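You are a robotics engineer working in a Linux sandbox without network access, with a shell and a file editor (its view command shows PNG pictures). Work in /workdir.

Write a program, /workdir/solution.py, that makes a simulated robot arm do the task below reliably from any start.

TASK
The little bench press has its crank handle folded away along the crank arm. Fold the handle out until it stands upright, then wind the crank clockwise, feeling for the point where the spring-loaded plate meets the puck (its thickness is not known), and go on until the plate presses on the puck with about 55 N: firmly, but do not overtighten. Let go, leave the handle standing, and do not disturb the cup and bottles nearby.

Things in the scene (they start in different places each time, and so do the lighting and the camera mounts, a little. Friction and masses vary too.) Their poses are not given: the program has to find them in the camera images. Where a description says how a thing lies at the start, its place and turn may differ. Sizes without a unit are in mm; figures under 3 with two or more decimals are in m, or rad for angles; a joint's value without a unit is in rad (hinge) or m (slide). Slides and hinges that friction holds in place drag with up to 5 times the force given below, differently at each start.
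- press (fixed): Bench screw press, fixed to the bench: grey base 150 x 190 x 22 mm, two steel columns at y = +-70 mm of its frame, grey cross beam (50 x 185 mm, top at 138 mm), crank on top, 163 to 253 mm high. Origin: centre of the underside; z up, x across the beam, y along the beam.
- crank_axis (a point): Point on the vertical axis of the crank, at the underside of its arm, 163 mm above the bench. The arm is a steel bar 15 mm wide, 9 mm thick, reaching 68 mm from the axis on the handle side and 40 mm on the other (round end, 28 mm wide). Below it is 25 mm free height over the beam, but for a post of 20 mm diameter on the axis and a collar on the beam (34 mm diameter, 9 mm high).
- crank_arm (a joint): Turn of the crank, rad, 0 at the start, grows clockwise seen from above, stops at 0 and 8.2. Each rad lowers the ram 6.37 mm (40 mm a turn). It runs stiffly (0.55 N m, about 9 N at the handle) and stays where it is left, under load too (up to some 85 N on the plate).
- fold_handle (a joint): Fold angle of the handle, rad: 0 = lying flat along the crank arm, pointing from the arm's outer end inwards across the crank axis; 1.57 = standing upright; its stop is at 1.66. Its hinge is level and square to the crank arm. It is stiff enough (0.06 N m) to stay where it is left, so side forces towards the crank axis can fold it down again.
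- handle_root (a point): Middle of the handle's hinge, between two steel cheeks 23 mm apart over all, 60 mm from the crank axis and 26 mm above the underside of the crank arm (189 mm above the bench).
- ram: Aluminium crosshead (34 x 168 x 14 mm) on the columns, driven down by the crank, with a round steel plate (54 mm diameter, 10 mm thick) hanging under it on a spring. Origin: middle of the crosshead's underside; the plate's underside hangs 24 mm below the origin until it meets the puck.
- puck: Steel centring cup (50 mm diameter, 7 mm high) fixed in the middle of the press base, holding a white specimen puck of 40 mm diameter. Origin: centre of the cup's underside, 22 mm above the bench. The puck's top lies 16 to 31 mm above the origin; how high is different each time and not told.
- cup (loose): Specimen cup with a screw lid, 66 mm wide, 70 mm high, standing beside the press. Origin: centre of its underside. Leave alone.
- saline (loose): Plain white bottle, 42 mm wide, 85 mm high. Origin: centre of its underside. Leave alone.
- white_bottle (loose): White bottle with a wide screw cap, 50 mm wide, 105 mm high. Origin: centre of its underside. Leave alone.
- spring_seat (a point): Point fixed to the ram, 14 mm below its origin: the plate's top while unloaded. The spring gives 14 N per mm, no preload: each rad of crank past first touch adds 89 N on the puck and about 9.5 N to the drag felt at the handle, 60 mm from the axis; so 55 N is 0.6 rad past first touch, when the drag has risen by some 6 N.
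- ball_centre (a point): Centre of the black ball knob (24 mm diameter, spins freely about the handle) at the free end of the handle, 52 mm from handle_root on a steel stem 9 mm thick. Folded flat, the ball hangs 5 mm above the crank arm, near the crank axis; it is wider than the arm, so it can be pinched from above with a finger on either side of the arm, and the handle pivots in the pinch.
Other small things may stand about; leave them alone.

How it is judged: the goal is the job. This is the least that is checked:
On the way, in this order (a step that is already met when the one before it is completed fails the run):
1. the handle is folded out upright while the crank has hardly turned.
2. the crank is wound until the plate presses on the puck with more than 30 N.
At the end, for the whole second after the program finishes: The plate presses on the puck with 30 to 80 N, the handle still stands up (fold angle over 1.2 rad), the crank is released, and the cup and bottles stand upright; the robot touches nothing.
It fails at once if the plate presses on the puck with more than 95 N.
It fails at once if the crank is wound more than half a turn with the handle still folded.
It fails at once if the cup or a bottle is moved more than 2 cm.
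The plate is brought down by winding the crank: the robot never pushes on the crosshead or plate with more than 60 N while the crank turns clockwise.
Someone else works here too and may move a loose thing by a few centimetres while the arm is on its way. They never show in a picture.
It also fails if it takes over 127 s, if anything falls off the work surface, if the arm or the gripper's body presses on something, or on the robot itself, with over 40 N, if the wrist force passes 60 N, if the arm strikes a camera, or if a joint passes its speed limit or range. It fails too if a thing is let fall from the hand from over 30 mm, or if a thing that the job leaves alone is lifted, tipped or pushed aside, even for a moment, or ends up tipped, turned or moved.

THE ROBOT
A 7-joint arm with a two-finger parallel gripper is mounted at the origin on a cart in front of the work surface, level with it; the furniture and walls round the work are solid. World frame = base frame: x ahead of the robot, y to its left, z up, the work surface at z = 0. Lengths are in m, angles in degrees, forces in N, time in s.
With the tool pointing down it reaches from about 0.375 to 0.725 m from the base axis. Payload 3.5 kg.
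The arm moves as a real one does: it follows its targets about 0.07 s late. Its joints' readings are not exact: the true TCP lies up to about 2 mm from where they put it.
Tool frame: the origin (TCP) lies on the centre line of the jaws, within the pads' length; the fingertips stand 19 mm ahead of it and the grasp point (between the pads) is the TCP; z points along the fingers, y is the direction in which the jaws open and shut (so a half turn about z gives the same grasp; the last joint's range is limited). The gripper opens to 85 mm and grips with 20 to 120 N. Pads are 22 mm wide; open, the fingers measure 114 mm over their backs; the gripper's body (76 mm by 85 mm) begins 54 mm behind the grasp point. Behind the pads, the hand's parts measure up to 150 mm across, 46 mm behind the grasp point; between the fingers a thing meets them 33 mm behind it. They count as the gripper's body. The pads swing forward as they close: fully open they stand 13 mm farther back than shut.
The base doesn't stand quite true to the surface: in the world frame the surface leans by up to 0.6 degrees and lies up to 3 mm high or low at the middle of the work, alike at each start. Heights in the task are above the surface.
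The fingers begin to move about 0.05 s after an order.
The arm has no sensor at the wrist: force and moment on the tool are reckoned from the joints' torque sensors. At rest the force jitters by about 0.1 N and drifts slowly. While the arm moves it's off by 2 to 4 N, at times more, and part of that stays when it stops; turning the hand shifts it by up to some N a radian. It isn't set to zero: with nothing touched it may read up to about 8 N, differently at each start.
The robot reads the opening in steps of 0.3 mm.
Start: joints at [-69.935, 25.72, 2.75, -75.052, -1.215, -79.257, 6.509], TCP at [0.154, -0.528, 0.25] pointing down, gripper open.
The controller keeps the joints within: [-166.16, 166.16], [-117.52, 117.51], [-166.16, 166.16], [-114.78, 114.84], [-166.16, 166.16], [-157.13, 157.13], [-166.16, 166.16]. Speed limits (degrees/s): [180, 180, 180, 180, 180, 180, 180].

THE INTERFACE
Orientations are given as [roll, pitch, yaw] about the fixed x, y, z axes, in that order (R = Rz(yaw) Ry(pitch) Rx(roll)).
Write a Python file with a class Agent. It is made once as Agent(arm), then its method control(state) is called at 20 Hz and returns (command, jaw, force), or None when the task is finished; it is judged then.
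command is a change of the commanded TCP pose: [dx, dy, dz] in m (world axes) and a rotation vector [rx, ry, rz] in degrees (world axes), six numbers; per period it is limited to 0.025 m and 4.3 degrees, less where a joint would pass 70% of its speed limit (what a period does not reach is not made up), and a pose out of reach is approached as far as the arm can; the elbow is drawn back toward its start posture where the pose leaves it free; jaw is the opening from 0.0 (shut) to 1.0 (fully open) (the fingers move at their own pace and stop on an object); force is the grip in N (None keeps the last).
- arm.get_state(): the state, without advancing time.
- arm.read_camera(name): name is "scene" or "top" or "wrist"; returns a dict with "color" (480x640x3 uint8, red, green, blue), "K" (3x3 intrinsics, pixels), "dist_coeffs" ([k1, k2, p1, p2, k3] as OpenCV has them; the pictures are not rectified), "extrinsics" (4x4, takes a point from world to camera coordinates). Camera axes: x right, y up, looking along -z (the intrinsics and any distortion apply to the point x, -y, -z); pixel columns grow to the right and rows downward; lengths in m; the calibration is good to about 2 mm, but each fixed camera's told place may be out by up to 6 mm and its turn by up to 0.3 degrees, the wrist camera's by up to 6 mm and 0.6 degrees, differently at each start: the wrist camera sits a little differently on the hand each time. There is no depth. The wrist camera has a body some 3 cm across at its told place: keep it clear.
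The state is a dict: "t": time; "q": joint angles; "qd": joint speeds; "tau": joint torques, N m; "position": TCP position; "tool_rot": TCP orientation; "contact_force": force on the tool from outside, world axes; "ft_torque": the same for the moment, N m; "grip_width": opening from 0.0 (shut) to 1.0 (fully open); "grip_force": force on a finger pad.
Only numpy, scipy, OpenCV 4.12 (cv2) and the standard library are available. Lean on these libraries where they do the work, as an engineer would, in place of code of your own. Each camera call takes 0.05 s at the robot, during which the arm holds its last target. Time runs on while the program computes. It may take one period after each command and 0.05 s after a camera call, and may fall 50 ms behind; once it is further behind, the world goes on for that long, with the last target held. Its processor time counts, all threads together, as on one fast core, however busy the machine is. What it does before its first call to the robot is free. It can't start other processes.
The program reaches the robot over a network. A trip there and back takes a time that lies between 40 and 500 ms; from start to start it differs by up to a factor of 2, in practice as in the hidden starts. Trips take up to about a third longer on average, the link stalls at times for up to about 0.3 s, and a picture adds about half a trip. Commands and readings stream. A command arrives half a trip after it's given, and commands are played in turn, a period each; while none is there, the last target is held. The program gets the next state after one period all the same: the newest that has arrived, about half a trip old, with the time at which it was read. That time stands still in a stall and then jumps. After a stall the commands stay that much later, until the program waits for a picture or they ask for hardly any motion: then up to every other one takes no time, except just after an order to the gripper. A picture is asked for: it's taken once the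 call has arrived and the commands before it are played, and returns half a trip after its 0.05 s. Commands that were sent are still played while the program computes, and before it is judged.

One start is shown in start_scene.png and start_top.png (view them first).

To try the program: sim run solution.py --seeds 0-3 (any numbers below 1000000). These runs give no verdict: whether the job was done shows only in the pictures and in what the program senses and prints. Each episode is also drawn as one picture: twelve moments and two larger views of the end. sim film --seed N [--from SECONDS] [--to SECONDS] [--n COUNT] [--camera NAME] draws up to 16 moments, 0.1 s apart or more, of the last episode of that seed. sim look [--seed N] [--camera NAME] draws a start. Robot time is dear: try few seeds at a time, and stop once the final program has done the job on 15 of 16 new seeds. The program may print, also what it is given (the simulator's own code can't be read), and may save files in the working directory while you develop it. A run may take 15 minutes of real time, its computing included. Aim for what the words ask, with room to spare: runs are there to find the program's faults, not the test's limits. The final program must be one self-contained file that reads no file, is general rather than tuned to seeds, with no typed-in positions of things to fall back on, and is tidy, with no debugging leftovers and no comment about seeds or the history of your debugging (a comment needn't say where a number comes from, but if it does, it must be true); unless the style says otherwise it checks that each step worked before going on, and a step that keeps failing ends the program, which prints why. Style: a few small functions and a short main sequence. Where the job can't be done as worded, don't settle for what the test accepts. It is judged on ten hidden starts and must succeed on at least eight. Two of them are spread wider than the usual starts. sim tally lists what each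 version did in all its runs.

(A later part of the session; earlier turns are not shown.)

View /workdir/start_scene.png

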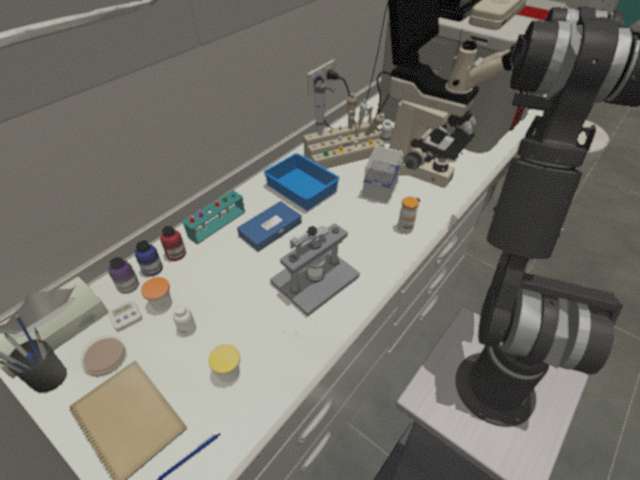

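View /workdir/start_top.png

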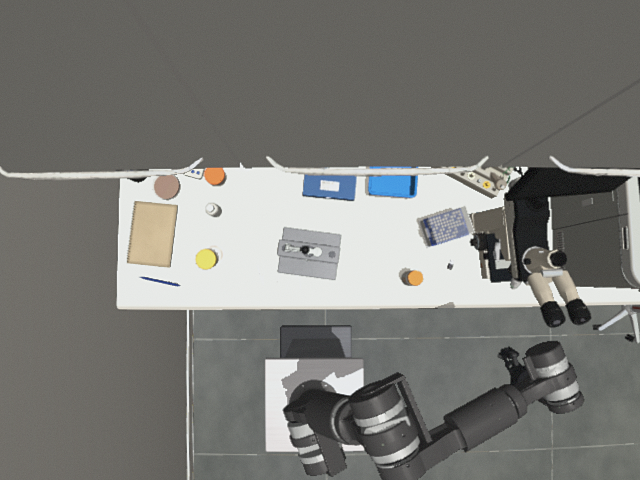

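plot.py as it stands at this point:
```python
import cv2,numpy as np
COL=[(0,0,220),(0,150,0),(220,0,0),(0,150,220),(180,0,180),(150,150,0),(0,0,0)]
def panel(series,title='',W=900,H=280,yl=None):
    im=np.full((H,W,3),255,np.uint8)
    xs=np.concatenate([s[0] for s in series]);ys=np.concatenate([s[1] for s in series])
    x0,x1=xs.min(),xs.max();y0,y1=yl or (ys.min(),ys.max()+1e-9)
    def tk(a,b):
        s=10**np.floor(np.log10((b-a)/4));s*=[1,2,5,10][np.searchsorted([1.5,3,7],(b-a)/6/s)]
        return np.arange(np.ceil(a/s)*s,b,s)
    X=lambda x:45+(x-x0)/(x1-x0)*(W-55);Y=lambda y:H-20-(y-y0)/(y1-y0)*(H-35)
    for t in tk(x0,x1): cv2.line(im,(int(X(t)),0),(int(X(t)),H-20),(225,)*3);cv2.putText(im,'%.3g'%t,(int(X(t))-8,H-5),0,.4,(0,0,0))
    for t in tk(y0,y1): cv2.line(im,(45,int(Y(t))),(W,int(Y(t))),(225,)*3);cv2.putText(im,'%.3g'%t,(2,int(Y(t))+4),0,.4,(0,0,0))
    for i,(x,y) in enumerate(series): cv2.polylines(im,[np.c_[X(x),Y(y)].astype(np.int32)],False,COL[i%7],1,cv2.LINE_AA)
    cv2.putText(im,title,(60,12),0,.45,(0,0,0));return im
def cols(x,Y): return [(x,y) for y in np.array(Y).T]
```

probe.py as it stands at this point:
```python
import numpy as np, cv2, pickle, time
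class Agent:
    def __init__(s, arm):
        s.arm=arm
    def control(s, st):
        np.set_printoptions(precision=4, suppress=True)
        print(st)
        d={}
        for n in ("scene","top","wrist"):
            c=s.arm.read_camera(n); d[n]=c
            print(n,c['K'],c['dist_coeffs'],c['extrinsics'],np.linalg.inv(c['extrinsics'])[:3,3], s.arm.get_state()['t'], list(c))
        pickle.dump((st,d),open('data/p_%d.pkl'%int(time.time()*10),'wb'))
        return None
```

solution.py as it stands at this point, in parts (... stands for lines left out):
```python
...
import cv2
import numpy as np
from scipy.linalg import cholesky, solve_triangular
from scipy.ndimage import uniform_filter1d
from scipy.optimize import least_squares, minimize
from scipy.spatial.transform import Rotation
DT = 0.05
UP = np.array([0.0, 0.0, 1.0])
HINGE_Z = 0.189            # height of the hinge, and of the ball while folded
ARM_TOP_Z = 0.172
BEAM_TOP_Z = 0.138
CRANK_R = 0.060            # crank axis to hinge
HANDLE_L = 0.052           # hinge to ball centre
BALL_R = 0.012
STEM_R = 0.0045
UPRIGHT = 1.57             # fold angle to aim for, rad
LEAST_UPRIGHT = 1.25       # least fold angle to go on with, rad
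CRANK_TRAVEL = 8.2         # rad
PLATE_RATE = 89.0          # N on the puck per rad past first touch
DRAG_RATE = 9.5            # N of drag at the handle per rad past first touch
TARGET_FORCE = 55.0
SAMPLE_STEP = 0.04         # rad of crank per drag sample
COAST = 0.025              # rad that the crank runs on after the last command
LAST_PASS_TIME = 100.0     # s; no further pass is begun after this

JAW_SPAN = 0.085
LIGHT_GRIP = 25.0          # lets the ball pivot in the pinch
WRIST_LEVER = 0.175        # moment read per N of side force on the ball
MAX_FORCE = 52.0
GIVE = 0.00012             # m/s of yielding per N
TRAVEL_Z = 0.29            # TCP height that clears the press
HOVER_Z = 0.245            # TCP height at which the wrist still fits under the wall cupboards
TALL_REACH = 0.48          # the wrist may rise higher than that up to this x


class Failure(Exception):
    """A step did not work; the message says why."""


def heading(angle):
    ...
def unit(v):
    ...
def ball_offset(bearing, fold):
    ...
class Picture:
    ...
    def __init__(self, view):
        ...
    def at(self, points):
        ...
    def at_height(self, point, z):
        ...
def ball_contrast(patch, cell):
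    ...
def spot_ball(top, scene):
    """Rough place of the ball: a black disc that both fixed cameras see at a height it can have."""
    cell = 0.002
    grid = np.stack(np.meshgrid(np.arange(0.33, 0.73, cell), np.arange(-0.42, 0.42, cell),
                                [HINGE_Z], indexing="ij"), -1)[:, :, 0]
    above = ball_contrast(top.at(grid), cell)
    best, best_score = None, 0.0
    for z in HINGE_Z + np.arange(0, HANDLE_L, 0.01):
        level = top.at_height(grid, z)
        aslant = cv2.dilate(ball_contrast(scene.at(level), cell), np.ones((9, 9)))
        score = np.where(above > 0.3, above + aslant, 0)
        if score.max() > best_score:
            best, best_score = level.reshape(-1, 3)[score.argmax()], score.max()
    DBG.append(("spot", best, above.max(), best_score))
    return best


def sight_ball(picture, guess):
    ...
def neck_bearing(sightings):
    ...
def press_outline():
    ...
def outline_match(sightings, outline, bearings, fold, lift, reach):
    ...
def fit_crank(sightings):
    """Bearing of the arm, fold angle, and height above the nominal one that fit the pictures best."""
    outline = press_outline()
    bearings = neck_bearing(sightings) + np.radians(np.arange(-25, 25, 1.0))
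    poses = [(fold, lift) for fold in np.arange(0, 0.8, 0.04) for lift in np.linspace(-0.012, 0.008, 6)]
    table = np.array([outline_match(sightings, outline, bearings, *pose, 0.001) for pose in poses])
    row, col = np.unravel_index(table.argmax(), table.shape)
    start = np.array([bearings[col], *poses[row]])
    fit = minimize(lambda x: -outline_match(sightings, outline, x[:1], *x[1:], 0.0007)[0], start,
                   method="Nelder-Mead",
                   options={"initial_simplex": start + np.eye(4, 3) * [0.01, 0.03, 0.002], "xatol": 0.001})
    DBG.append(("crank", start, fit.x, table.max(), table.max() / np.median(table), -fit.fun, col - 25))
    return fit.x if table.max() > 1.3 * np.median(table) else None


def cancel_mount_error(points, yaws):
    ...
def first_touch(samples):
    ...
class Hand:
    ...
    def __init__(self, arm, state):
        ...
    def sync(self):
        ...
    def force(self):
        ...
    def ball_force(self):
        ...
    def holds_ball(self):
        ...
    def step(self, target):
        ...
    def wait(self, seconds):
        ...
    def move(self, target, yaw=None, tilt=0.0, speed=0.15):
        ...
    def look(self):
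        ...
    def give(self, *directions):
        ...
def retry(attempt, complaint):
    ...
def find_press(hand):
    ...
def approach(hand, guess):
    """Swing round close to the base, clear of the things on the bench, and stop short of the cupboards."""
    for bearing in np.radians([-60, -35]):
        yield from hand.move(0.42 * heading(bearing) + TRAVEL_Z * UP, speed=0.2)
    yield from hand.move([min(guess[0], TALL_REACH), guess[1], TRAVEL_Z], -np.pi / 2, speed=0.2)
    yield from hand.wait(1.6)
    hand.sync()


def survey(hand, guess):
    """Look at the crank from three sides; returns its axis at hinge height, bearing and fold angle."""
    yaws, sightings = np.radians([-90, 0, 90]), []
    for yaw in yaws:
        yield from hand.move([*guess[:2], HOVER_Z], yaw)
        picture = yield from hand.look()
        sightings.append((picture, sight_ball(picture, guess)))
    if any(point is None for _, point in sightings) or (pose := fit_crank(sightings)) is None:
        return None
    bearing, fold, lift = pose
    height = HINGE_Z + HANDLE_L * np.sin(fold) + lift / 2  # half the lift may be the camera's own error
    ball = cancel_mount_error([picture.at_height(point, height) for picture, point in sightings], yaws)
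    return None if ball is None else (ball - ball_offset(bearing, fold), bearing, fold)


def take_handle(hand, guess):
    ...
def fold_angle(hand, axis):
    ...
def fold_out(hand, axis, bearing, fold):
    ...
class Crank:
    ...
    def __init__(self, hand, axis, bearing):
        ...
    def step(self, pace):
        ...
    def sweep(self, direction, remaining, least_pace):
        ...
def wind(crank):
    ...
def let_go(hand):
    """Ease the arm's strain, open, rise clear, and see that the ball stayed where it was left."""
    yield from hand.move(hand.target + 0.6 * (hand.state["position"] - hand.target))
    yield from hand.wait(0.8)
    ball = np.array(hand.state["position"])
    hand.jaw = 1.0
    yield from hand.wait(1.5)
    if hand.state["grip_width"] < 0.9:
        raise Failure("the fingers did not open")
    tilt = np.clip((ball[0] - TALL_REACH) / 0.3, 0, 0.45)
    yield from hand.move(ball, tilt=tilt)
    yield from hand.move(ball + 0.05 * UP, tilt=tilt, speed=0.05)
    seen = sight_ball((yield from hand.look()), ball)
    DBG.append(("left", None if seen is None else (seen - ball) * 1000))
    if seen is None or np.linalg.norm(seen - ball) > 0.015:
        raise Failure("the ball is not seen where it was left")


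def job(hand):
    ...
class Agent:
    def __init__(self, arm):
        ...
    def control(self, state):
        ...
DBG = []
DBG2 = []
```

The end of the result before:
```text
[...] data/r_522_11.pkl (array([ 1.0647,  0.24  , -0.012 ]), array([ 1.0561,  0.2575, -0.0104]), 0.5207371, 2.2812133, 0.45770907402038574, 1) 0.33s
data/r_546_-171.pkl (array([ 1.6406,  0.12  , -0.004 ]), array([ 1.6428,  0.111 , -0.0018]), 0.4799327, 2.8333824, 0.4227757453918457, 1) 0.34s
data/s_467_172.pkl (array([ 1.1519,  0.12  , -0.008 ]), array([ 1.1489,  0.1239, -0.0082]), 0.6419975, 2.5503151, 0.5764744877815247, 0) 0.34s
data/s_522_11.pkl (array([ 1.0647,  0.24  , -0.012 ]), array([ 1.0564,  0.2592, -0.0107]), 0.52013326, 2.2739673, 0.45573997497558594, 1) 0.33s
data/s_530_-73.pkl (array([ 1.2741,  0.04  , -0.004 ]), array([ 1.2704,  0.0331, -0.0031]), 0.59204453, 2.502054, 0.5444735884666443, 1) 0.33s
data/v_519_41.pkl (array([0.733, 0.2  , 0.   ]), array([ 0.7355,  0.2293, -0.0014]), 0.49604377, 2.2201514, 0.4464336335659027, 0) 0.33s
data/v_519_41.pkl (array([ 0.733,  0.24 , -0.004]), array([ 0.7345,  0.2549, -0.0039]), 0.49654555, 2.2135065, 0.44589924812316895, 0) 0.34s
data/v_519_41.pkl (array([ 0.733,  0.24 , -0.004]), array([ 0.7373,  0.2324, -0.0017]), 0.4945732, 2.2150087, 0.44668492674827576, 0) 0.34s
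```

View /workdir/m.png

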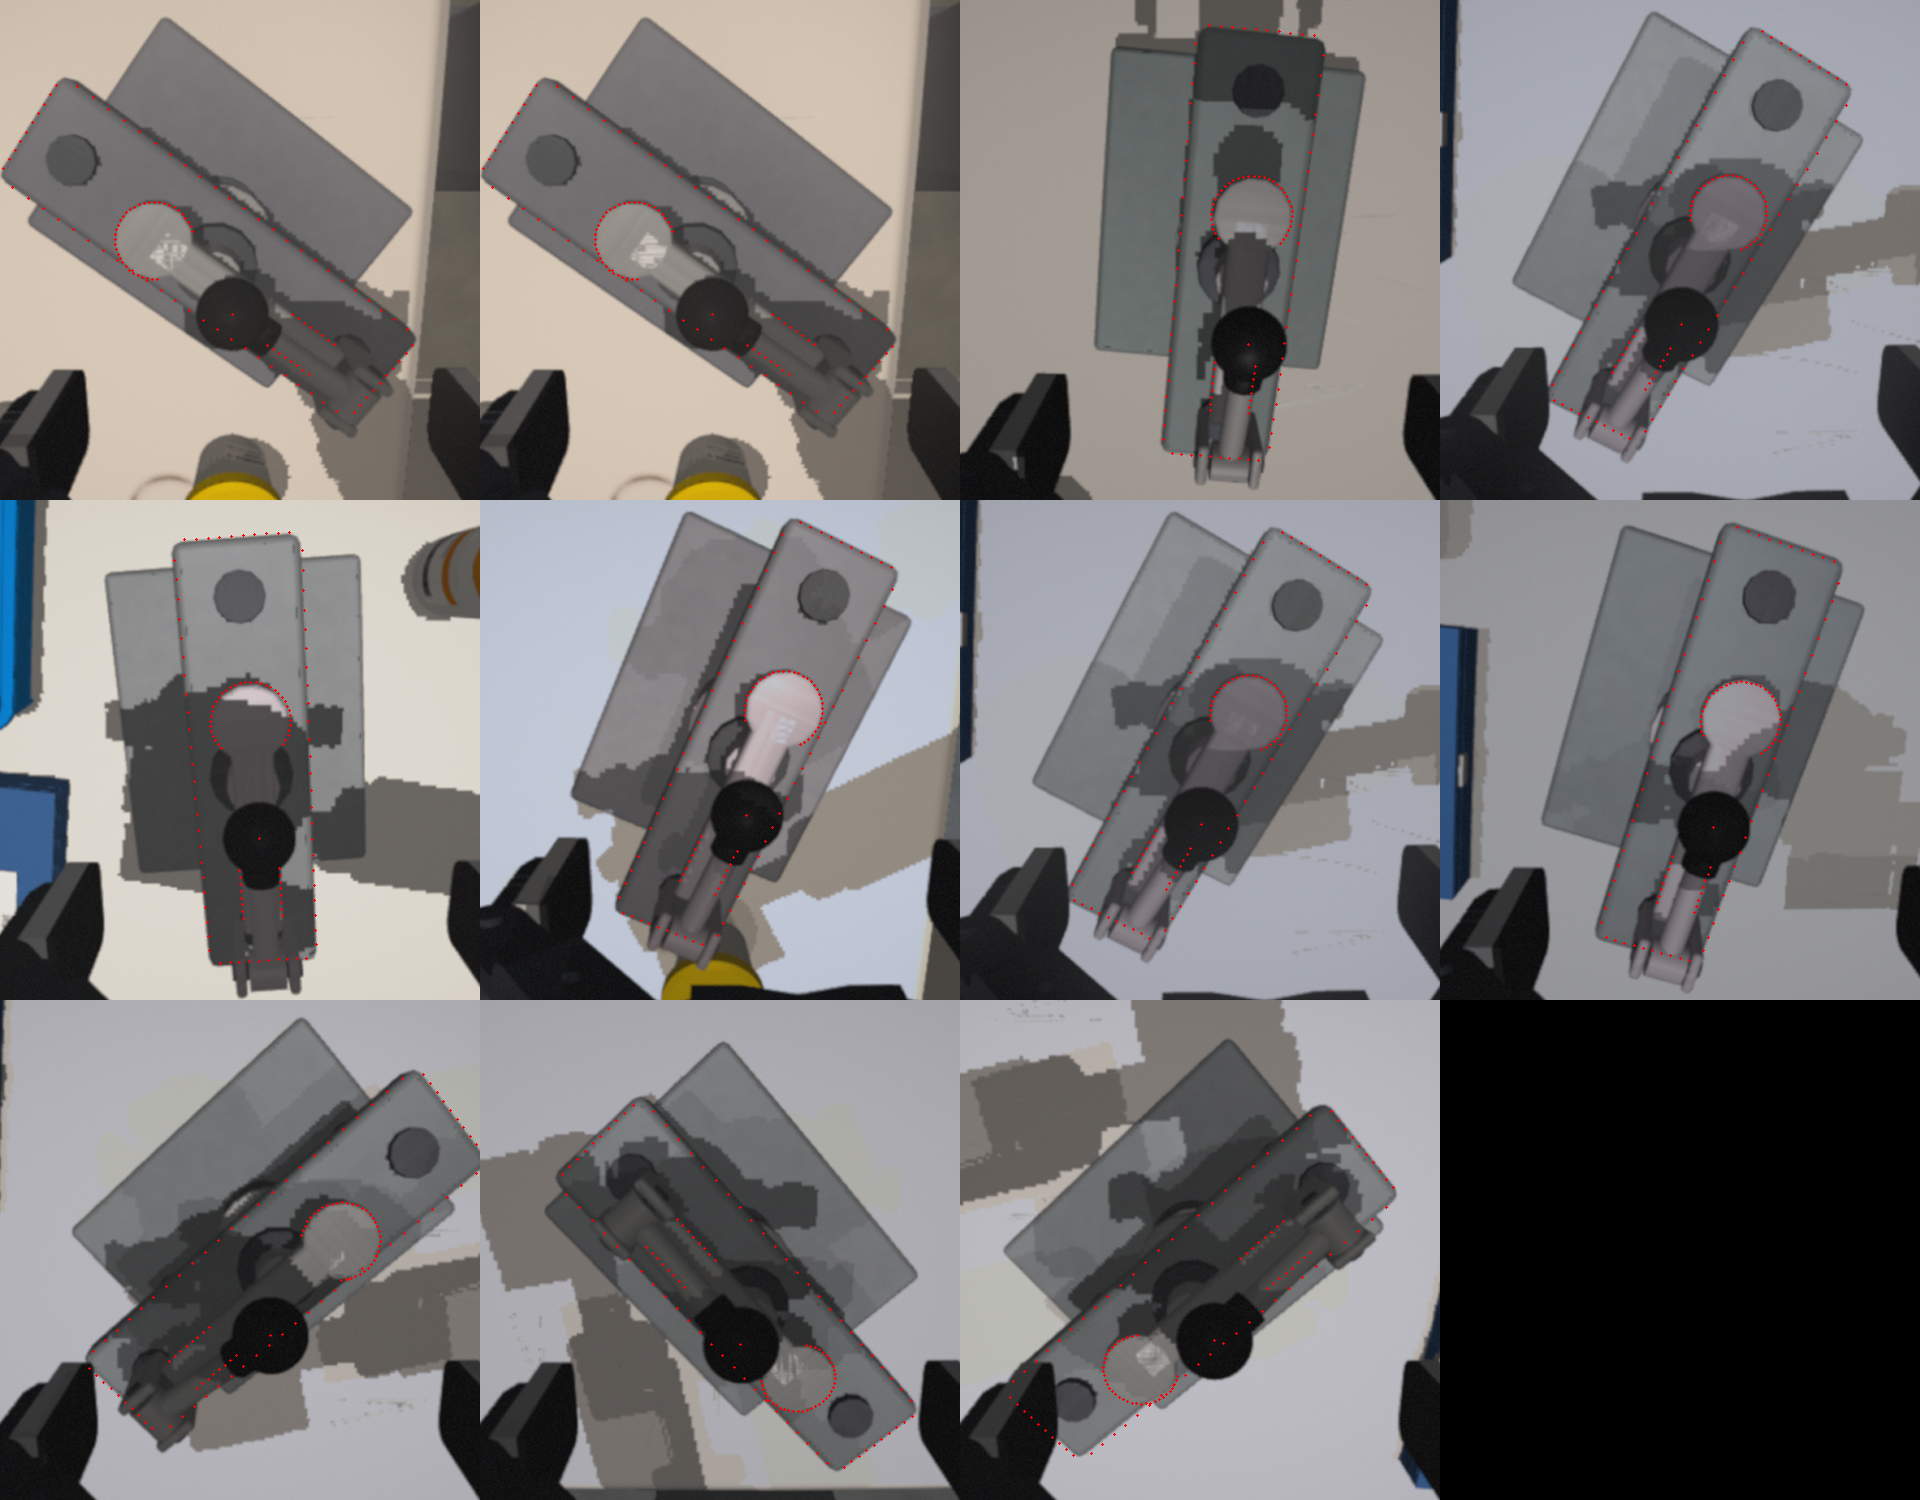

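```bash
cd /workdir; sed -i 's/1.3 \* np.median(table)/1.6 * np.median(table)/; s/np.linspace(-0.012, 0.008, 6)/np.linspace(-0.012, 0.012, 7)/' solution.py
cat > an.py <<'E'
from plot import *
import pickle,sys
C=[]
for f in sys.argv[1:]:
    log,pics,D,W=pickle.load(open(f,'rb'));W=np.array(W);w=1900//len(sys.argv[1:])
    L=[l for l in log if l['t']>15];g=lambda k:np.array([l[k] for l in L]);t=g('t')
    P=[panel(cols(t,g('contact_force')-g('zero')),'F '+f,w,240)]
    L=[l for l in log if l['tag']=='wind'][:len(W)];W=W[:len(L)];t=W[:,0]
    F=g('contact_force')-g('zero');r=g('position')-W[:,5:8];rad=np.hypot(r[:,0],r[:,1]);a=W[:,2]
    P+=[panel([(a,W[:,3]),(np.array([W[-1,4]]*2),np.array([-10,15]))],'drag',w,420),panel([(t,(rad-.06)*1000),(t,r[:,2]*1000-52),(t,g('grip_width')*85-22)],'r,z,grip',w,200),panel([(t,a),(t,W[:,4]),(t,W[:,1])],'turn, touch, cmd',w,300)]
    C.append(np.vstack(P))
cv2.imwrite('m.png',np.hstack(C))
E
cat solution.py wrap.txt > dev.py; sim run dev.py --seeds 5-8; python3 an.py data/t_*; python3 gap.py data/t_*
```

View /workdir/m.png

```text
seed 5: ran (93.95 s, 0.62 s of it while the program computed)
  peaks (forces smoothed over 0.04 s; joint_speed as a share of its limit): {'wrist_N': 18.3, 'joint_speed': 0.39}
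  printed:
    Plate met the puck at 5.10 rad (felt on 3 passes); wound to 5.69 rad.
    job done at 84.8583
    ('spot', array([0.4674, 0.1725, 0.199 ]), 0.89738035, 1.9531345)
    ('crank', array([ 1.1519,  0.12  , -0.008 ]), array([ 1.1489,  0.1239, -0.0082]), 0.6419975, 2.5544884, 0.5764744877815247, 0)
    ('mount', (5.98518322402407-0.771356739431464j), 0.014121219024369426)
    ('pass', 51.0333, 4.806282643275053, 5.401263042820054)
    ('pass', 62.0833, 5.180190177308398, 5.774394035943755)
    ('pass', 71.0833, 5.120190177308397, 5.714048498789021)
    ('pass', 80.0417, 5.100190177308398, 5.693689868667237)
    ('left', array([ 1.6121,  3.1217, -1.3668]))
    turn0 -0.005 max turn 5.83 maxgrip 25.0 slack [-0.0014 -0.0013  0.0031]
    data/t_467_172.pkl
seed 6: ran (86.87 s, 0.66 s of it while the program computed)
  peaks (forces smoothed over 0.04 s; joint_speed as a share of its limit): {'wrist_N': 17.54, 'joint_speed': 0.39}
  printed:
    Plate met the puck at 5.81 rad (felt on 3 passes); wound to 6.40 rad.
    job done at 78.0
    ('spot', array([ 0.53 , -0.074,  0.189]), 0.42329693, 0.8592849)
    ('crank', array([ 1.2741,  0.04  , -0.004 ]), array([ 1.2704,  0.0331, -0.0031]), 0.59204453, 2.5205884, 0.5444735884666443, 1)
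    ('mount', (-0.09281480709905342-1.1937551605145162j), 0.026420950036884924)
    ('pass', 54.5917, 5.8375862597548664, 6.431025474681786)
    ('pass', 63.7667, 5.817586259754866, 6.413699585762986)
    ('pass', 73.0417, 5.807586259754866, 6.400777524134072)
    ('left', array([-0.9948, -1.0798,  0.3123]))
    turn0 0.005 max turn 6.47 maxgrip 25.0 slack [-0.0027 -0.0024  0.0039]
    data/t_530_-73.pkl
seed 7: ran (79.71 s, 0.65 s of it while the program computed)
  peaks (forces smoothed over 0.04 s; joint_speed as a share of its limit): {'wrist_N': 16.13, 'joint_speed': 0.39}
  printed:
    Plate met the puck at 4.41 rad (felt on 3 passes); wound to 5.00 rad.
    job done at 71.4333
    ('spot', array([0.5191, 0.0416, 0.199 ]), 0.899621, 1.4257522)
    ('crank', array([0.733, 0.2  , 0.   ]), array([ 0.7355,  0.2293, -0.0014]), 0.49604377, 2.2238417, 0.4464336335659027, 0)
    ('mount', (0.4425758857710971+2.2731827003550644j), 0.06981491657141187)
    ('pass', 47.4833, 4.450965061001813, 5.044550293908192)
    ('pass', 56.9333, 4.410965061001813, 5.008011879394137)
    ('pass', 66.7167, 4.410965061001813, 5.004323563725436)
    ('left', array([-2.2868,  1.3739,  0.103 ]))
    turn0 0.003 max turn 5.09 maxgrip 25.0 slack [-0.0012 -0.0007  0.0007]
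    data/t_519_41.pkl
seed 8: ran (82.86 s, 0.66 s of it while the program computed)
  peaks (forces smoothed over 0.04 s; joint_speed as a share of its limit): {'wrist_N': 22.12, 'joint_speed': 0.74}
  printed:
    Plate met the puck at 4.90 rad (felt on 3 passes); wound to 5.49 rad.
    job done at 74.2583
    ('spot', array([0.4098, 0.0912, 0.199 ]), 0.86880255, 1.3958182)
    ('crank', array([ 1.7104,  0.08  , -0.004 ]), array([ 1.7037,  0.0885, -0.0024]), 0.5852706, 3.0354524, 0.5471249222755432, -1)
    ('mount', (-0.08470304999492262+2.5528128778996586j), 0.040110234371372434)
    ('pass', 49.55, 4.890513451673729, 5.486734607928018)
    ('pass', 59.35, 4.892368472111362, 5.489922506817071)
    ('pass', 69.4417, 4.895788258206809, 5.494781132821331)
    ('left', array([-2.8305, -2.4704,  0.6068]))
    turn0 -0.010 max turn 5.53 maxgrip 25.0 slack [-0.0031 -0.0018  0.0041]
    data/t_409_91.pkl
seed 5 drawn, picture: /workdir/pics/film_27_5.png
seed 6 drawn, picture: /workdir/pics/film_27_6.png
seed 7 drawn, picture: /workdir/pics/film_27_7.png
seed 8 drawn, picture: /workdir/pics/film_27_8.png
4 run
data/t_409_91.pkl pose [ 6.1 -2.4 -6.8 -1.9] ram 70.2 plate 49.7  force 49 N | bevel 3.2 turn 5.49 ram0 105.2 plate0 80.9
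data/t_467_172.pkl pose [  2.4  -4.3 -13.1  -2.3] ram 68.4 plate 48.4  force 56 N | bevel 2.4 turn 5.69 ram0 104.7 plate0 80.9
data/t_519_41.pkl pose [-3.  -3.2 -5.  -1.9] ram 72.5 plate 52.9  force 61 N | bevel 3.1 turn 5.00 ram0 104.4 plate0 81.0
data/t_530_-73.pkl pose [ 0.7 -0.3 -1.5 -2.1] ram 63.3 plate 43.8  force 64 N | bevel 2.5 turn 6.40 ram0 104.0 plate0 80.8
```

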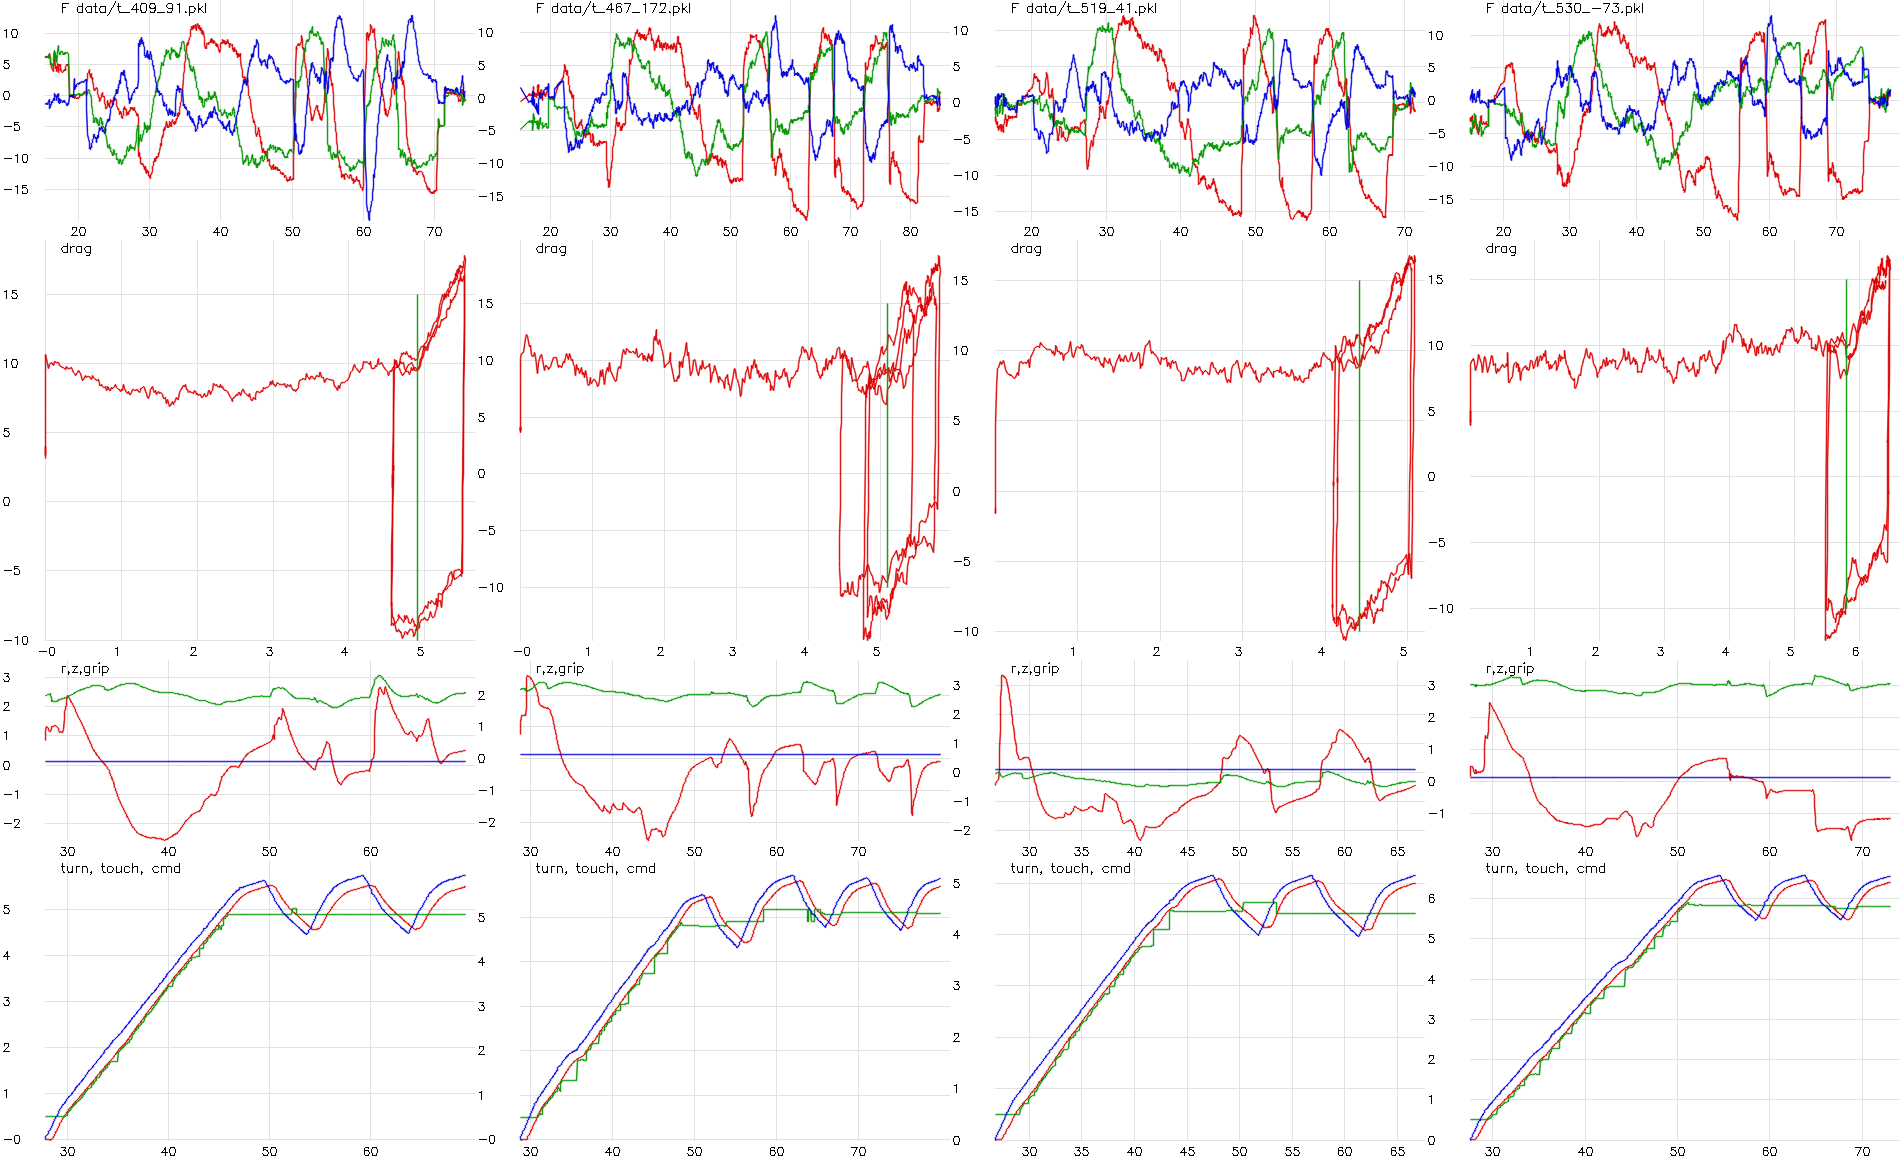

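```bash
cd /workdir; cat > t3.py <<'E'
from solution import *
import glob,pickle,probe2
np.set_printoptions(precision=3,suppress=True,linewidth=190,legacy='1.25')
ims=[];seen=set()
for f in sorted(glob.glob('data/[rtu]_*')):
    log,pics,D,W=pickle.load(open(f,'rb'));top,scene=Picture(pics[0][1]),Picture(pics[1][1])
    qd=np.abs([l['qd'] for l in log]);k=qd.max(1).argmax();q=np.array([l['q'] for l in log])
    cell=.002;grid=np.stack(np.meshgrid(np.arange(0.33,0.73,cell),np.arange(-0.42,0.42,cell),[HINGE_Z],indexing="ij"),-1)[:,:,0]
    ab=ball_contrast(top.at(grid),cell);S=np.max([ab+cv2.dilate(ball_contrast(scene.at(top.at_height(grid,z)),cell),np.ones((9,9))) for z in HINGE_Z+np.arange(0,HANDLE_L,.01)],0)
    near=np.linalg.norm(grid[...,:2]-D[0][1][:2],axis=2)<.025;far=~near&(ab>.15)
    print(f,'ball %.2f %.2f'%(ab[near].max(),S[near].max()),'rival %.2f %.2f'%(ab[far].max(),S[far].max()),grid[far][S[far].argmax()],'| qd',qd.max().round(),log[k]['tag'],'q4',q[:,3].min().round(),'q7',q[:,6].min().round(),q[:,6].max().round())
    r=[]
    for p in (top,scene):
        u=probe2.project(p.view,D[0][1][None])[0].astype(int);r.append(cv2.resize(p.view['color'][u[1]-20:u[1]+20,u[0]-20:u[0]+20,::-1],None,fx=5,fy=5,interpolation=0))
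    ims.append(np.vstack(r))
cv2.imwrite('m.png',np.hstack(ims[-9:]))
E
python3 t3.py
```

View /workdir/m.png

```text
data/r_439_116.pkl ball 0.84 1.74 rival 0.58 0.99 [ 0.436 -0.388  0.189] | qd 71.0 retry q4 -101.0 q7 -67.0 115.0
data/r_502_58.pkl ball 0.75 1.62 rival 0.59 1.00 [ 0.446 -0.394  0.189] | qd 70.0 retry q4 -96.0 q7 -82.0 107.0
data/r_522_11.pkl ball 0.88 1.47 rival 0.51 0.74 [ 0.432 -0.392  0.189] | qd 70.0 retry q4 -96.0 q7 -79.0 101.0
data/r_546_-171.pkl ball 0.73 1.42 rival 0.46 0.78 [ 0.438 -0.402  0.189] | qd 70.0 retry q4 -96.0 q7 -112.0 81.0
data/t_409_91.pkl ball 0.87 1.40 rival 0.47 0.67 [ 0.434 -0.396  0.189] | qd 71.0 retry q4 -107.0 q7 -88.0 112.0
data/t_467_172.pkl ball 0.90 1.95 rival 0.43 0.95 [ 0.434 -0.392  0.189] | qd 70.0 retry q4 -99.0 q7 -60.0 121.0
data/t_519_41.pkl ball 0.90 1.43 rival 0.55 0.68 [0.69  0.266 0.189] | qd 70.0 retry q4 -96.0 q7 -75.0 105.0
data/t_530_-73.pkl ball 0.35 0.86 rival 0.42 0.69 [ 0.438 -0.4    0.189] | qd 70.0 retry q4 -96.0 q7 -87.0 91.0
```

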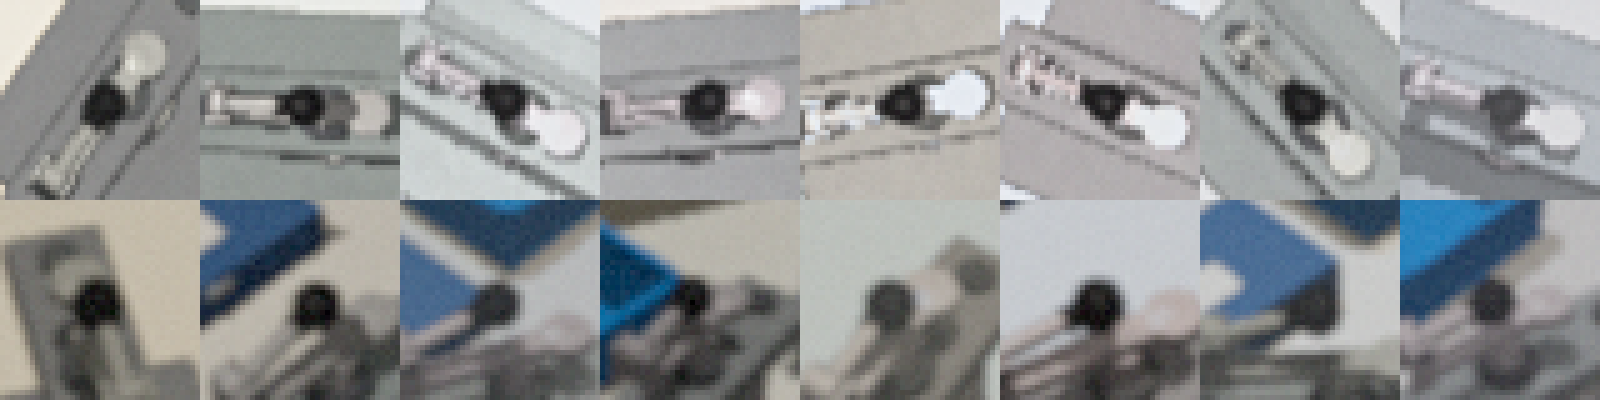

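```bash
cd /workdir; python3 - <<'E'
s=open('solution.py').read()
s=s.replace('''    """Rough place of the ball: a black disc that both fixed cameras see at a height it can have."""''','''    """Rough place of the ball: a dark disc amid the press's grey, seen by both fixed cameras."""''')
s=s.replace('''    above = ball_contrast(top.at(grid), cell)
''','''    plan = top.at(grid)
    above = ball_contrast(plan, cell)
    bench = np.percentile(plan, 85)
    on_press = cv2.blur(np.float32(plan < bench - 0.06), (45, 45))
''').replace("np.where(above > 0.3, above + aslant, 0)","np.where(above > 0.15, (above + aslant) * on_press ** 2, 0)")
open('solution.py','w').write(s)
s=open('probe.py').read()
open('probe.py','w').write('''import pickle,time
class Agent:
    def __init__(s,arm): s.arm=arm
    def control(s,st):
        d={n:s.arm.read_camera(n) for n in("scene","top")}
        pickle.dump((st,d),open('data/p_%d.pkl'%abs(d['top']['extrinsics'][0,3]*1e9),'wb'))
''')
E
sim run probe.py --seeds 100-123 | grep -c ran
cat > t3.py <<'E'
from solution import *
import glob,pickle,probe2
np.set_printoptions(precision=3,suppress=True,linewidth=190,legacy='1.25')
ims=[]
for f in sorted(glob.glob('data/[pt]_*')):
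    d=pickle.load(open(f,'rb'))
    top,scene=(Picture(d[1]['top']),Picture(d[1]['scene'])) if 'p_' in f else (Picture(d[1][0][1]),Picture(d[1][1][1]))
    b=spot_ball(top,scene)
    cell=.002;grid=np.stack(np.meshgrid(np.arange(0.33,0.73,cell),np.arange(-0.42,0.42,cell),[HINGE_Z],indexing="ij"),-1)[:,:,0]
    plan=top.at(grid);ab=ball_contrast(plan,cell);on=cv2.blur(np.float32(plan<np.percentile(plan,85)-.06),(45,45))
    S=on**2*np.max([ab+cv2.dilate(ball_contrast(scene.at(top.at_height(grid,z)),cell),np.ones((9,9))) for z in HINGE_Z+np.arange(0,HANDLE_L,.01)],0)
    near=np.linalg.norm(grid[...,:2]-b[:2],axis=2)<.025;far=~near&(ab>.15)
    print(b,'ball %.2f on %.2f S %.2f'%(ab[near].max(),on[near].mean(),S[near].max()),'rival %.2f'%(S[far].max()),grid[far][S[far].argmax()])
    u=probe2.project(top.view,b[None])[0].astype(int);ims.append(cv2.resize(top.view['color'][u[1]-45:u[1]+45,u[0]-45:u[0]+45,::-1],None,fx=2.3,fy=2.3))
while len(ims)%9:ims.append(ims[0]*0)
cv2.imwrite('m.png',np.vstack([np.hstack(ims[i:i+9]) for i in range(0,len(ims),9)]))
E
python3 t3.py
```

View /workdir/m.png

```text
24
[0.509 0.182 0.199] ball 0.81 on 0.94 S 1.58 rival 1.09 [0.476 0.192 0.189]
[0.449 0.029 0.209] ball 0.76 on 0.99 S 1.59 rival 0.23 [ 0.41  -0.04   0.189]
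[0.44  0.115 0.199] ball 0.85 on 0.98 S 1.71 rival 0.30 [0.5   0.068 0.189]
[ 0.546 -0.172  0.189] ball 0.74 on 0.98 S 1.39 rival 0.44 [ 0.534 -0.114  0.189]
[0.502 0.058 0.189] ball 0.75 on 0.99 S 1.62 rival 0.32 [0.494 0.002 0.189]
[ 0.543 -0.073  0.199] ball 0.78 on 0.97 S 1.11 rival 0.20 [ 0.524 -0.144  0.189]
[0.522 0.012 0.209] ball 0.87 on 0.94 S 1.34 rival 0.22 [ 0.484 -0.056  0.189]
[0.467 0.173 0.199] ball 0.90 on 0.95 S 1.74 rival 0.23 [0.436 0.096 0.189]
[ 0.426 -0.07   0.199] ball 0.91 on 0.96 S 1.61 rival 0.25 [ 0.43  -0.142  0.189]
[ 0.546 -0.06   0.189] ball 0.78 on 0.97 S 1.43 rival 0.84 [ 0.514 -0.022  0.189]
[0.555 0.051 0.199] ball 0.39 on 0.99 S 1.05 rival 0.84 [0.534 0.078 0.189]
[ 0.438 -0.133  0.199] ball 0.90 on 0.95 S 1.48 rival 0.69 [ 0.43  -0.076  0.189]
[ 0.532 -0.108  0.189] ball 0.33 on 0.97 S 0.94 rival 0.16 [ 0.698 -0.42   0.189]
[0.541 0.206 0.199] ball 0.81 on 0.95 S 1.21 rival 0.66 [0.506 0.218 0.189]
[ 0.521 -0.074  0.199] ball 0.64 on 1.00 S 1.33 rival 0.37 [ 0.448 -0.39   0.189]
[ 0.418 -0.167  0.199] ball 0.59 on 0.96 S 1.24 rival 0.25 [ 0.424 -0.108  0.189]
[0.408 0.122 0.189] ball 0.76 on 0.96 S 1.49 rival 0.23 [0.418 0.04  0.189]
[ 0.422 -0.012  0.189] ball 0.74 on 0.96 S 1.54 rival 0.19 [ 0.42  -0.09   0.189]
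[0.614 0.123 0.199] ball 0.79 on 0.98 S 1.32 rival 0.28 [0.562 0.058 0.189]
[0.483 0.041 0.199] ball 0.66 on 0.99 S 1.50 rival 0.22 [ 0.49  -0.04   0.189]
[ 0.496 -0.13   0.189] ball 0.77 on 0.95 S 1.56 rival 1.10 [ 0.476 -0.088  0.189]
[0.462 0.032 0.189] ball 0.35 on 0.99 S 1.26 rival 0.13 [0.468 0.07  0.189]
[ 0.442 -0.124  0.189] ball 0.83 on 0.95 S 1.56 rival 0.26 [ 0.446 -0.064  0.189]
[0.517 0.03  0.199] ball 0.51 on 0.93 S 1.17 rival 0.36 [0.48  0.074 0.189]
[ 0.473 -0.125  0.199] ball 0.78 on 1.00 S 1.62 rival 0.30 [ 0.438 -0.19   0.189]
[ 0.504 -0.004  0.209] ball 0.34 on 0.96 S 1.34 rival 0.19 [ 0.44  -0.054  0.189]
[0.461 0.101 0.199] ball 0.78 on 0.98 S 1.80 rival 0.23 [0.398 0.062 0.189]
[0.49  0.012 0.189] ball 0.65 on 1.00 S 1.58 rival 0.25 [0.658 0.004 0.189]
[0.483 0.127 0.199] ball 0.65 on 0.95 S 1.11 rival 0.37 [0.51  0.052 0.189]
[ 0.43  -0.018  0.199] ball 0.72 on 0.99 S 1.27 rival 0.27 [ 0.416 -0.074  0.189]
[0.41  0.091 0.199] ball 0.87 on 0.95 S 1.25 rival 0.20 [0.42  0.014 0.189]
[0.467 0.173 0.199] ball 0.90 on 0.95 S 1.75 rival 0.23 [0.434 0.096 0.189]
[0.519 0.042 0.199] ball 0.90 on 0.97 S 1.36 rival 0.19 [ 0.458 -0.012  0.189]
[ 0.53  -0.074  0.189] ball 0.35 on 0.93 S 0.76 rival 0.14 [ 0.504 -0.146  0.189]
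```

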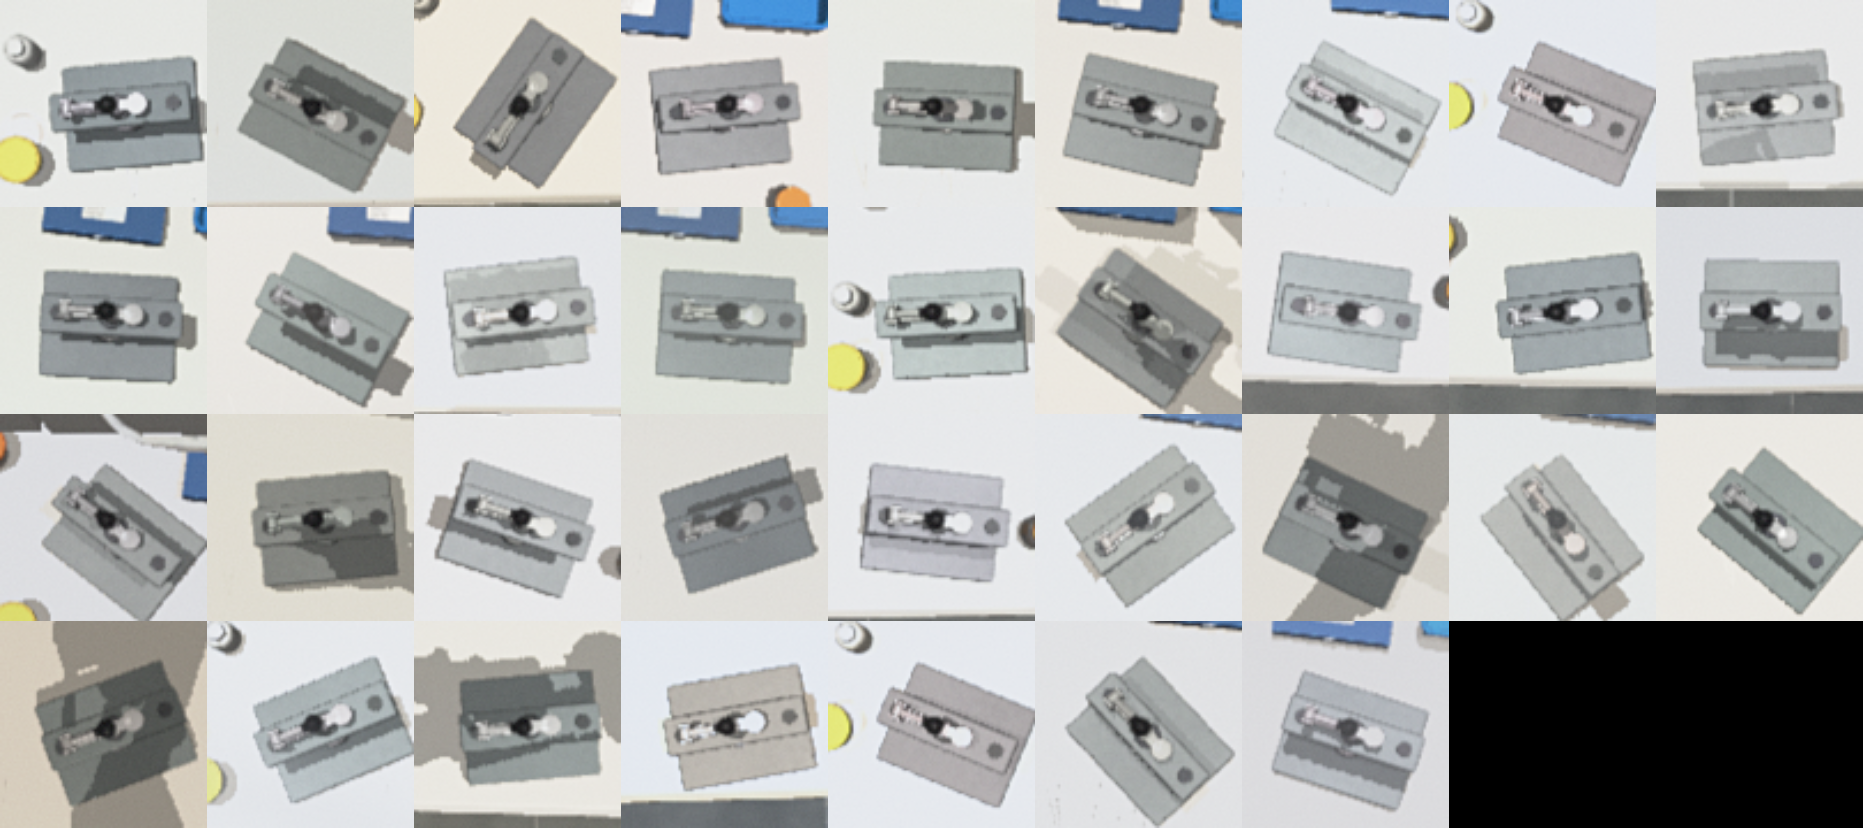

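```bash
cd /workdir; python3 - <<'E'
s=open('solution.py').read()
s=s.replace("np.where(above > 0.15, (above + aslant) * on_press ** 2, 0)","np.maximum(above, 0) * (aslant + 0.3) * on_press ** 2").replace("best, best_score = None, 0.0","best, best_score = None, 0.1")
s=s.replace("TRAVEL_Z = 0.29            # TCP height that clears the press\n","")
s=s.replace("HOVER_Z = 0.245            # TCP height at which the wrist still fits under the wall cupboards","HOVER_Z = 0.245            # TCP height that clears the folded handle yet fits under the wall cupboards")
s=s.replace("TALL_REACH = 0.48          # the wrist may rise higher than that up to this x","TALL_REACH = 0.45          # the wrist may rise higher than that up to this x")
s=s.replace("TRAVEL_Z * UP","HOVER_Z * UP").replace("[min(guess[0], TALL_REACH), guess[1], TRAVEL_Z]","[*guess[:2], HOVER_Z]").replace("on the bench, and stop short of the cupboards.","on the bench, and out over the press.")
s=s.replace("/ 0.3, 0, 0.45)","/ 0.3, 0, 0.6)").replace("ball + 0.05 * UP, tilt","ball + 0.05 * np.array([-np.sin(tilt), 0, np.cos(tilt)]), tilt")
open('solution.py','w').write(s)
s=open('t3.py').read().replace("[ab+cv2.dilate(","[np.maximum(ab,0)*(.3+cv2.dilate(").replace("np.ones((9,9))) for","np.ones((9,9)))) for").replace("far=~near&(ab>.15)","far=~near")
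open('t3.py','w').write(s)
E
python3 t3.py | awk '{print}' | sed 's/.*ball/ball/' | sort -k6 -n | head -34
cat > scan.py <<'E'
import subprocess,cv2,pickle,glob,os
from solution import *
v=pickle.load(open('data/t_530_-73.pkl','rb'))[1][0][1]
grid=np.stack(np.meshgrid(np.arange(0.33,0.73,.002),np.arange(-0.42,0.42,.002),[HINGE_Z],indexing="ij"),-1)[:,:,0];R=[]
for s in range(100,170):
    f=subprocess.run(['sim','look','--seed',str(s),'--camera','top'],capture_output=True,text=True).stdout.split()[-1]
    plan=Picture(dict(v,color=cv2.imread(f)[...,::-1])).at(grid);os.remove(f)
    S=ball_contrast(plan,.002)*cv2.blur(np.float32(plan<np.percentile(plan,85)-.06),(45,45))**3
    R.append((s,*grid.reshape(-1,3)[S.argmax()][:2].round(2).tolist()))
R.sort(key=lambda r:r[1]);print(R[:5],R[-8:]);R.sort(key=lambda r:r[2]);print(R[:5],R[-5:])
E
time python3 scan.py
```

```text
ball 0.35 on 0.93 S 0.25 rival 0.04 [ 0.5   -0.036  0.189]
ball 0.33 on 0.97 S 0.30 rival 0.10 [ 0.504 -0.066  0.189]
ball 0.39 on 0.99 S 0.37 rival 0.18 [0.534 0.08  0.189]
ball 0.35 on 0.99 S 0.43 rival 0.04 [0.468 0.07  0.189]
ball 0.34 on 0.96 S 0.45 rival 0.10 [0.494 0.024 0.189]
ball 0.78 on 0.97 S 0.49 rival 0.06 [ 0.524 -0.144  0.189]
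ball 0.51 on 0.93 S 0.50 rival 0.08 [0.482 0.072 0.189]
ball 0.65 on 0.95 S 0.51 rival 0.11 [0.512 0.052 0.189]
ball 0.59 on 0.96 S 0.58 rival 0.06 [ 0.424 -0.106  0.189]
ball 0.81 on 0.95 S 0.59 rival 0.14 [0.506 0.22  0.189]
ball 0.72 on 0.99 S 0.62 rival 0.09 [0.394 0.016 0.189]
ball 0.64 on 1.00 S 0.63 rival 0.15 [ 0.448 -0.39   0.189]
ball 0.87 on 0.95 S 0.64 rival 0.06 [0.42  0.014 0.189]
ball 0.79 on 0.98 S 0.66 rival 0.09 [0.562 0.058 0.189]
ball 0.74 on 0.98 S 0.71 rival 0.11 [ 0.538 -0.112  0.189]
ball 0.90 on 0.97 S 0.71 rival 0.06 [ 0.458 -0.012  0.189]
ball 0.87 on 0.94 S 0.72 rival 0.08 [0.508 0.044 0.189]
ball 0.78 on 0.97 S 0.74 rival 0.17 [ 0.514 -0.02   0.189]
ball 0.66 on 0.99 S 0.75 rival 0.08 [ 0.43  -0.398  0.189]
ball 0.65 on 1.00 S 0.80 rival 0.07 [0.658 0.004 0.189]
ball 0.76 on 0.96 S 0.81 rival 0.08 [0.416 0.156 0.189]
ball 0.74 on 0.96 S 0.85 rival 0.09 [0.408 0.024 0.189]
ball 0.90 on 0.95 S 0.85 rival 0.14 [ 0.43  -0.074  0.189]
ball 0.76 on 0.99 S 0.86 rival 0.07 [ 0.41  -0.04   0.189]
ball 0.77 on 0.95 S 0.87 rival 0.22 [ 0.51  -0.07   0.189]
ball 0.75 on 0.99 S 0.88 rival 0.09 [0.494 0.002 0.189]
ball 0.81 on 0.94 S 0.88 rival 0.22 [0.474 0.21  0.189]
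ball 0.78 on 1.00 S 0.89 rival 0.09 [ 0.438 -0.19   0.189]
ball 0.83 on 0.95 S 0.90 rival 0.10 [ 0.418 -0.074  0.189]
ball 0.91 on 0.96 S 0.96 rival 0.08 [ 0.43  -0.142  0.189]
ball 0.85 on 0.98 S 0.99 rival 0.08 [ 0.728 -0.286  0.189]
ball 0.78 on 0.98 S 1.03 rival 0.11 [0.456 0.134 0.189]
ball 0.90 on 0.95 S 1.08 rival 0.07 [0.436 0.096 0.189]
ball 0.90 on 0.95 S 1.09 rival 0.07 [0.434 0.096 0.189]
[(109, 0.38, 0.12), (103, 0.4, -0.08), (134, 0.4, -0.02), (107, 0.41, -0.03), (113, 0.41, -0.18)] [(102, 0.55, 0.03), (122, 0.55, -0.1), (131, 0.55, 0.09), (152, 0.55, 0.01), (126, 0.57, 0.22), (141, 0.58, 0.19), (154, 0.58, 0.15), (118, 0.6, 0.13)]
[(156, 0.44, -0.2), (144, 0.51, -0.2), (168, 0.51, -0.19), (113, 0.41, -0.18), (166, 0.51, -0.17)] [(105, 0.53, 0.18), (119, 0.49, 0.19), (161, 0.49, 0.19), (141, 0.58, 0.19), (126, 0.57, 0.22)]

real	2m42.321s
user	0m5.031s
sys	0m0.681s
```

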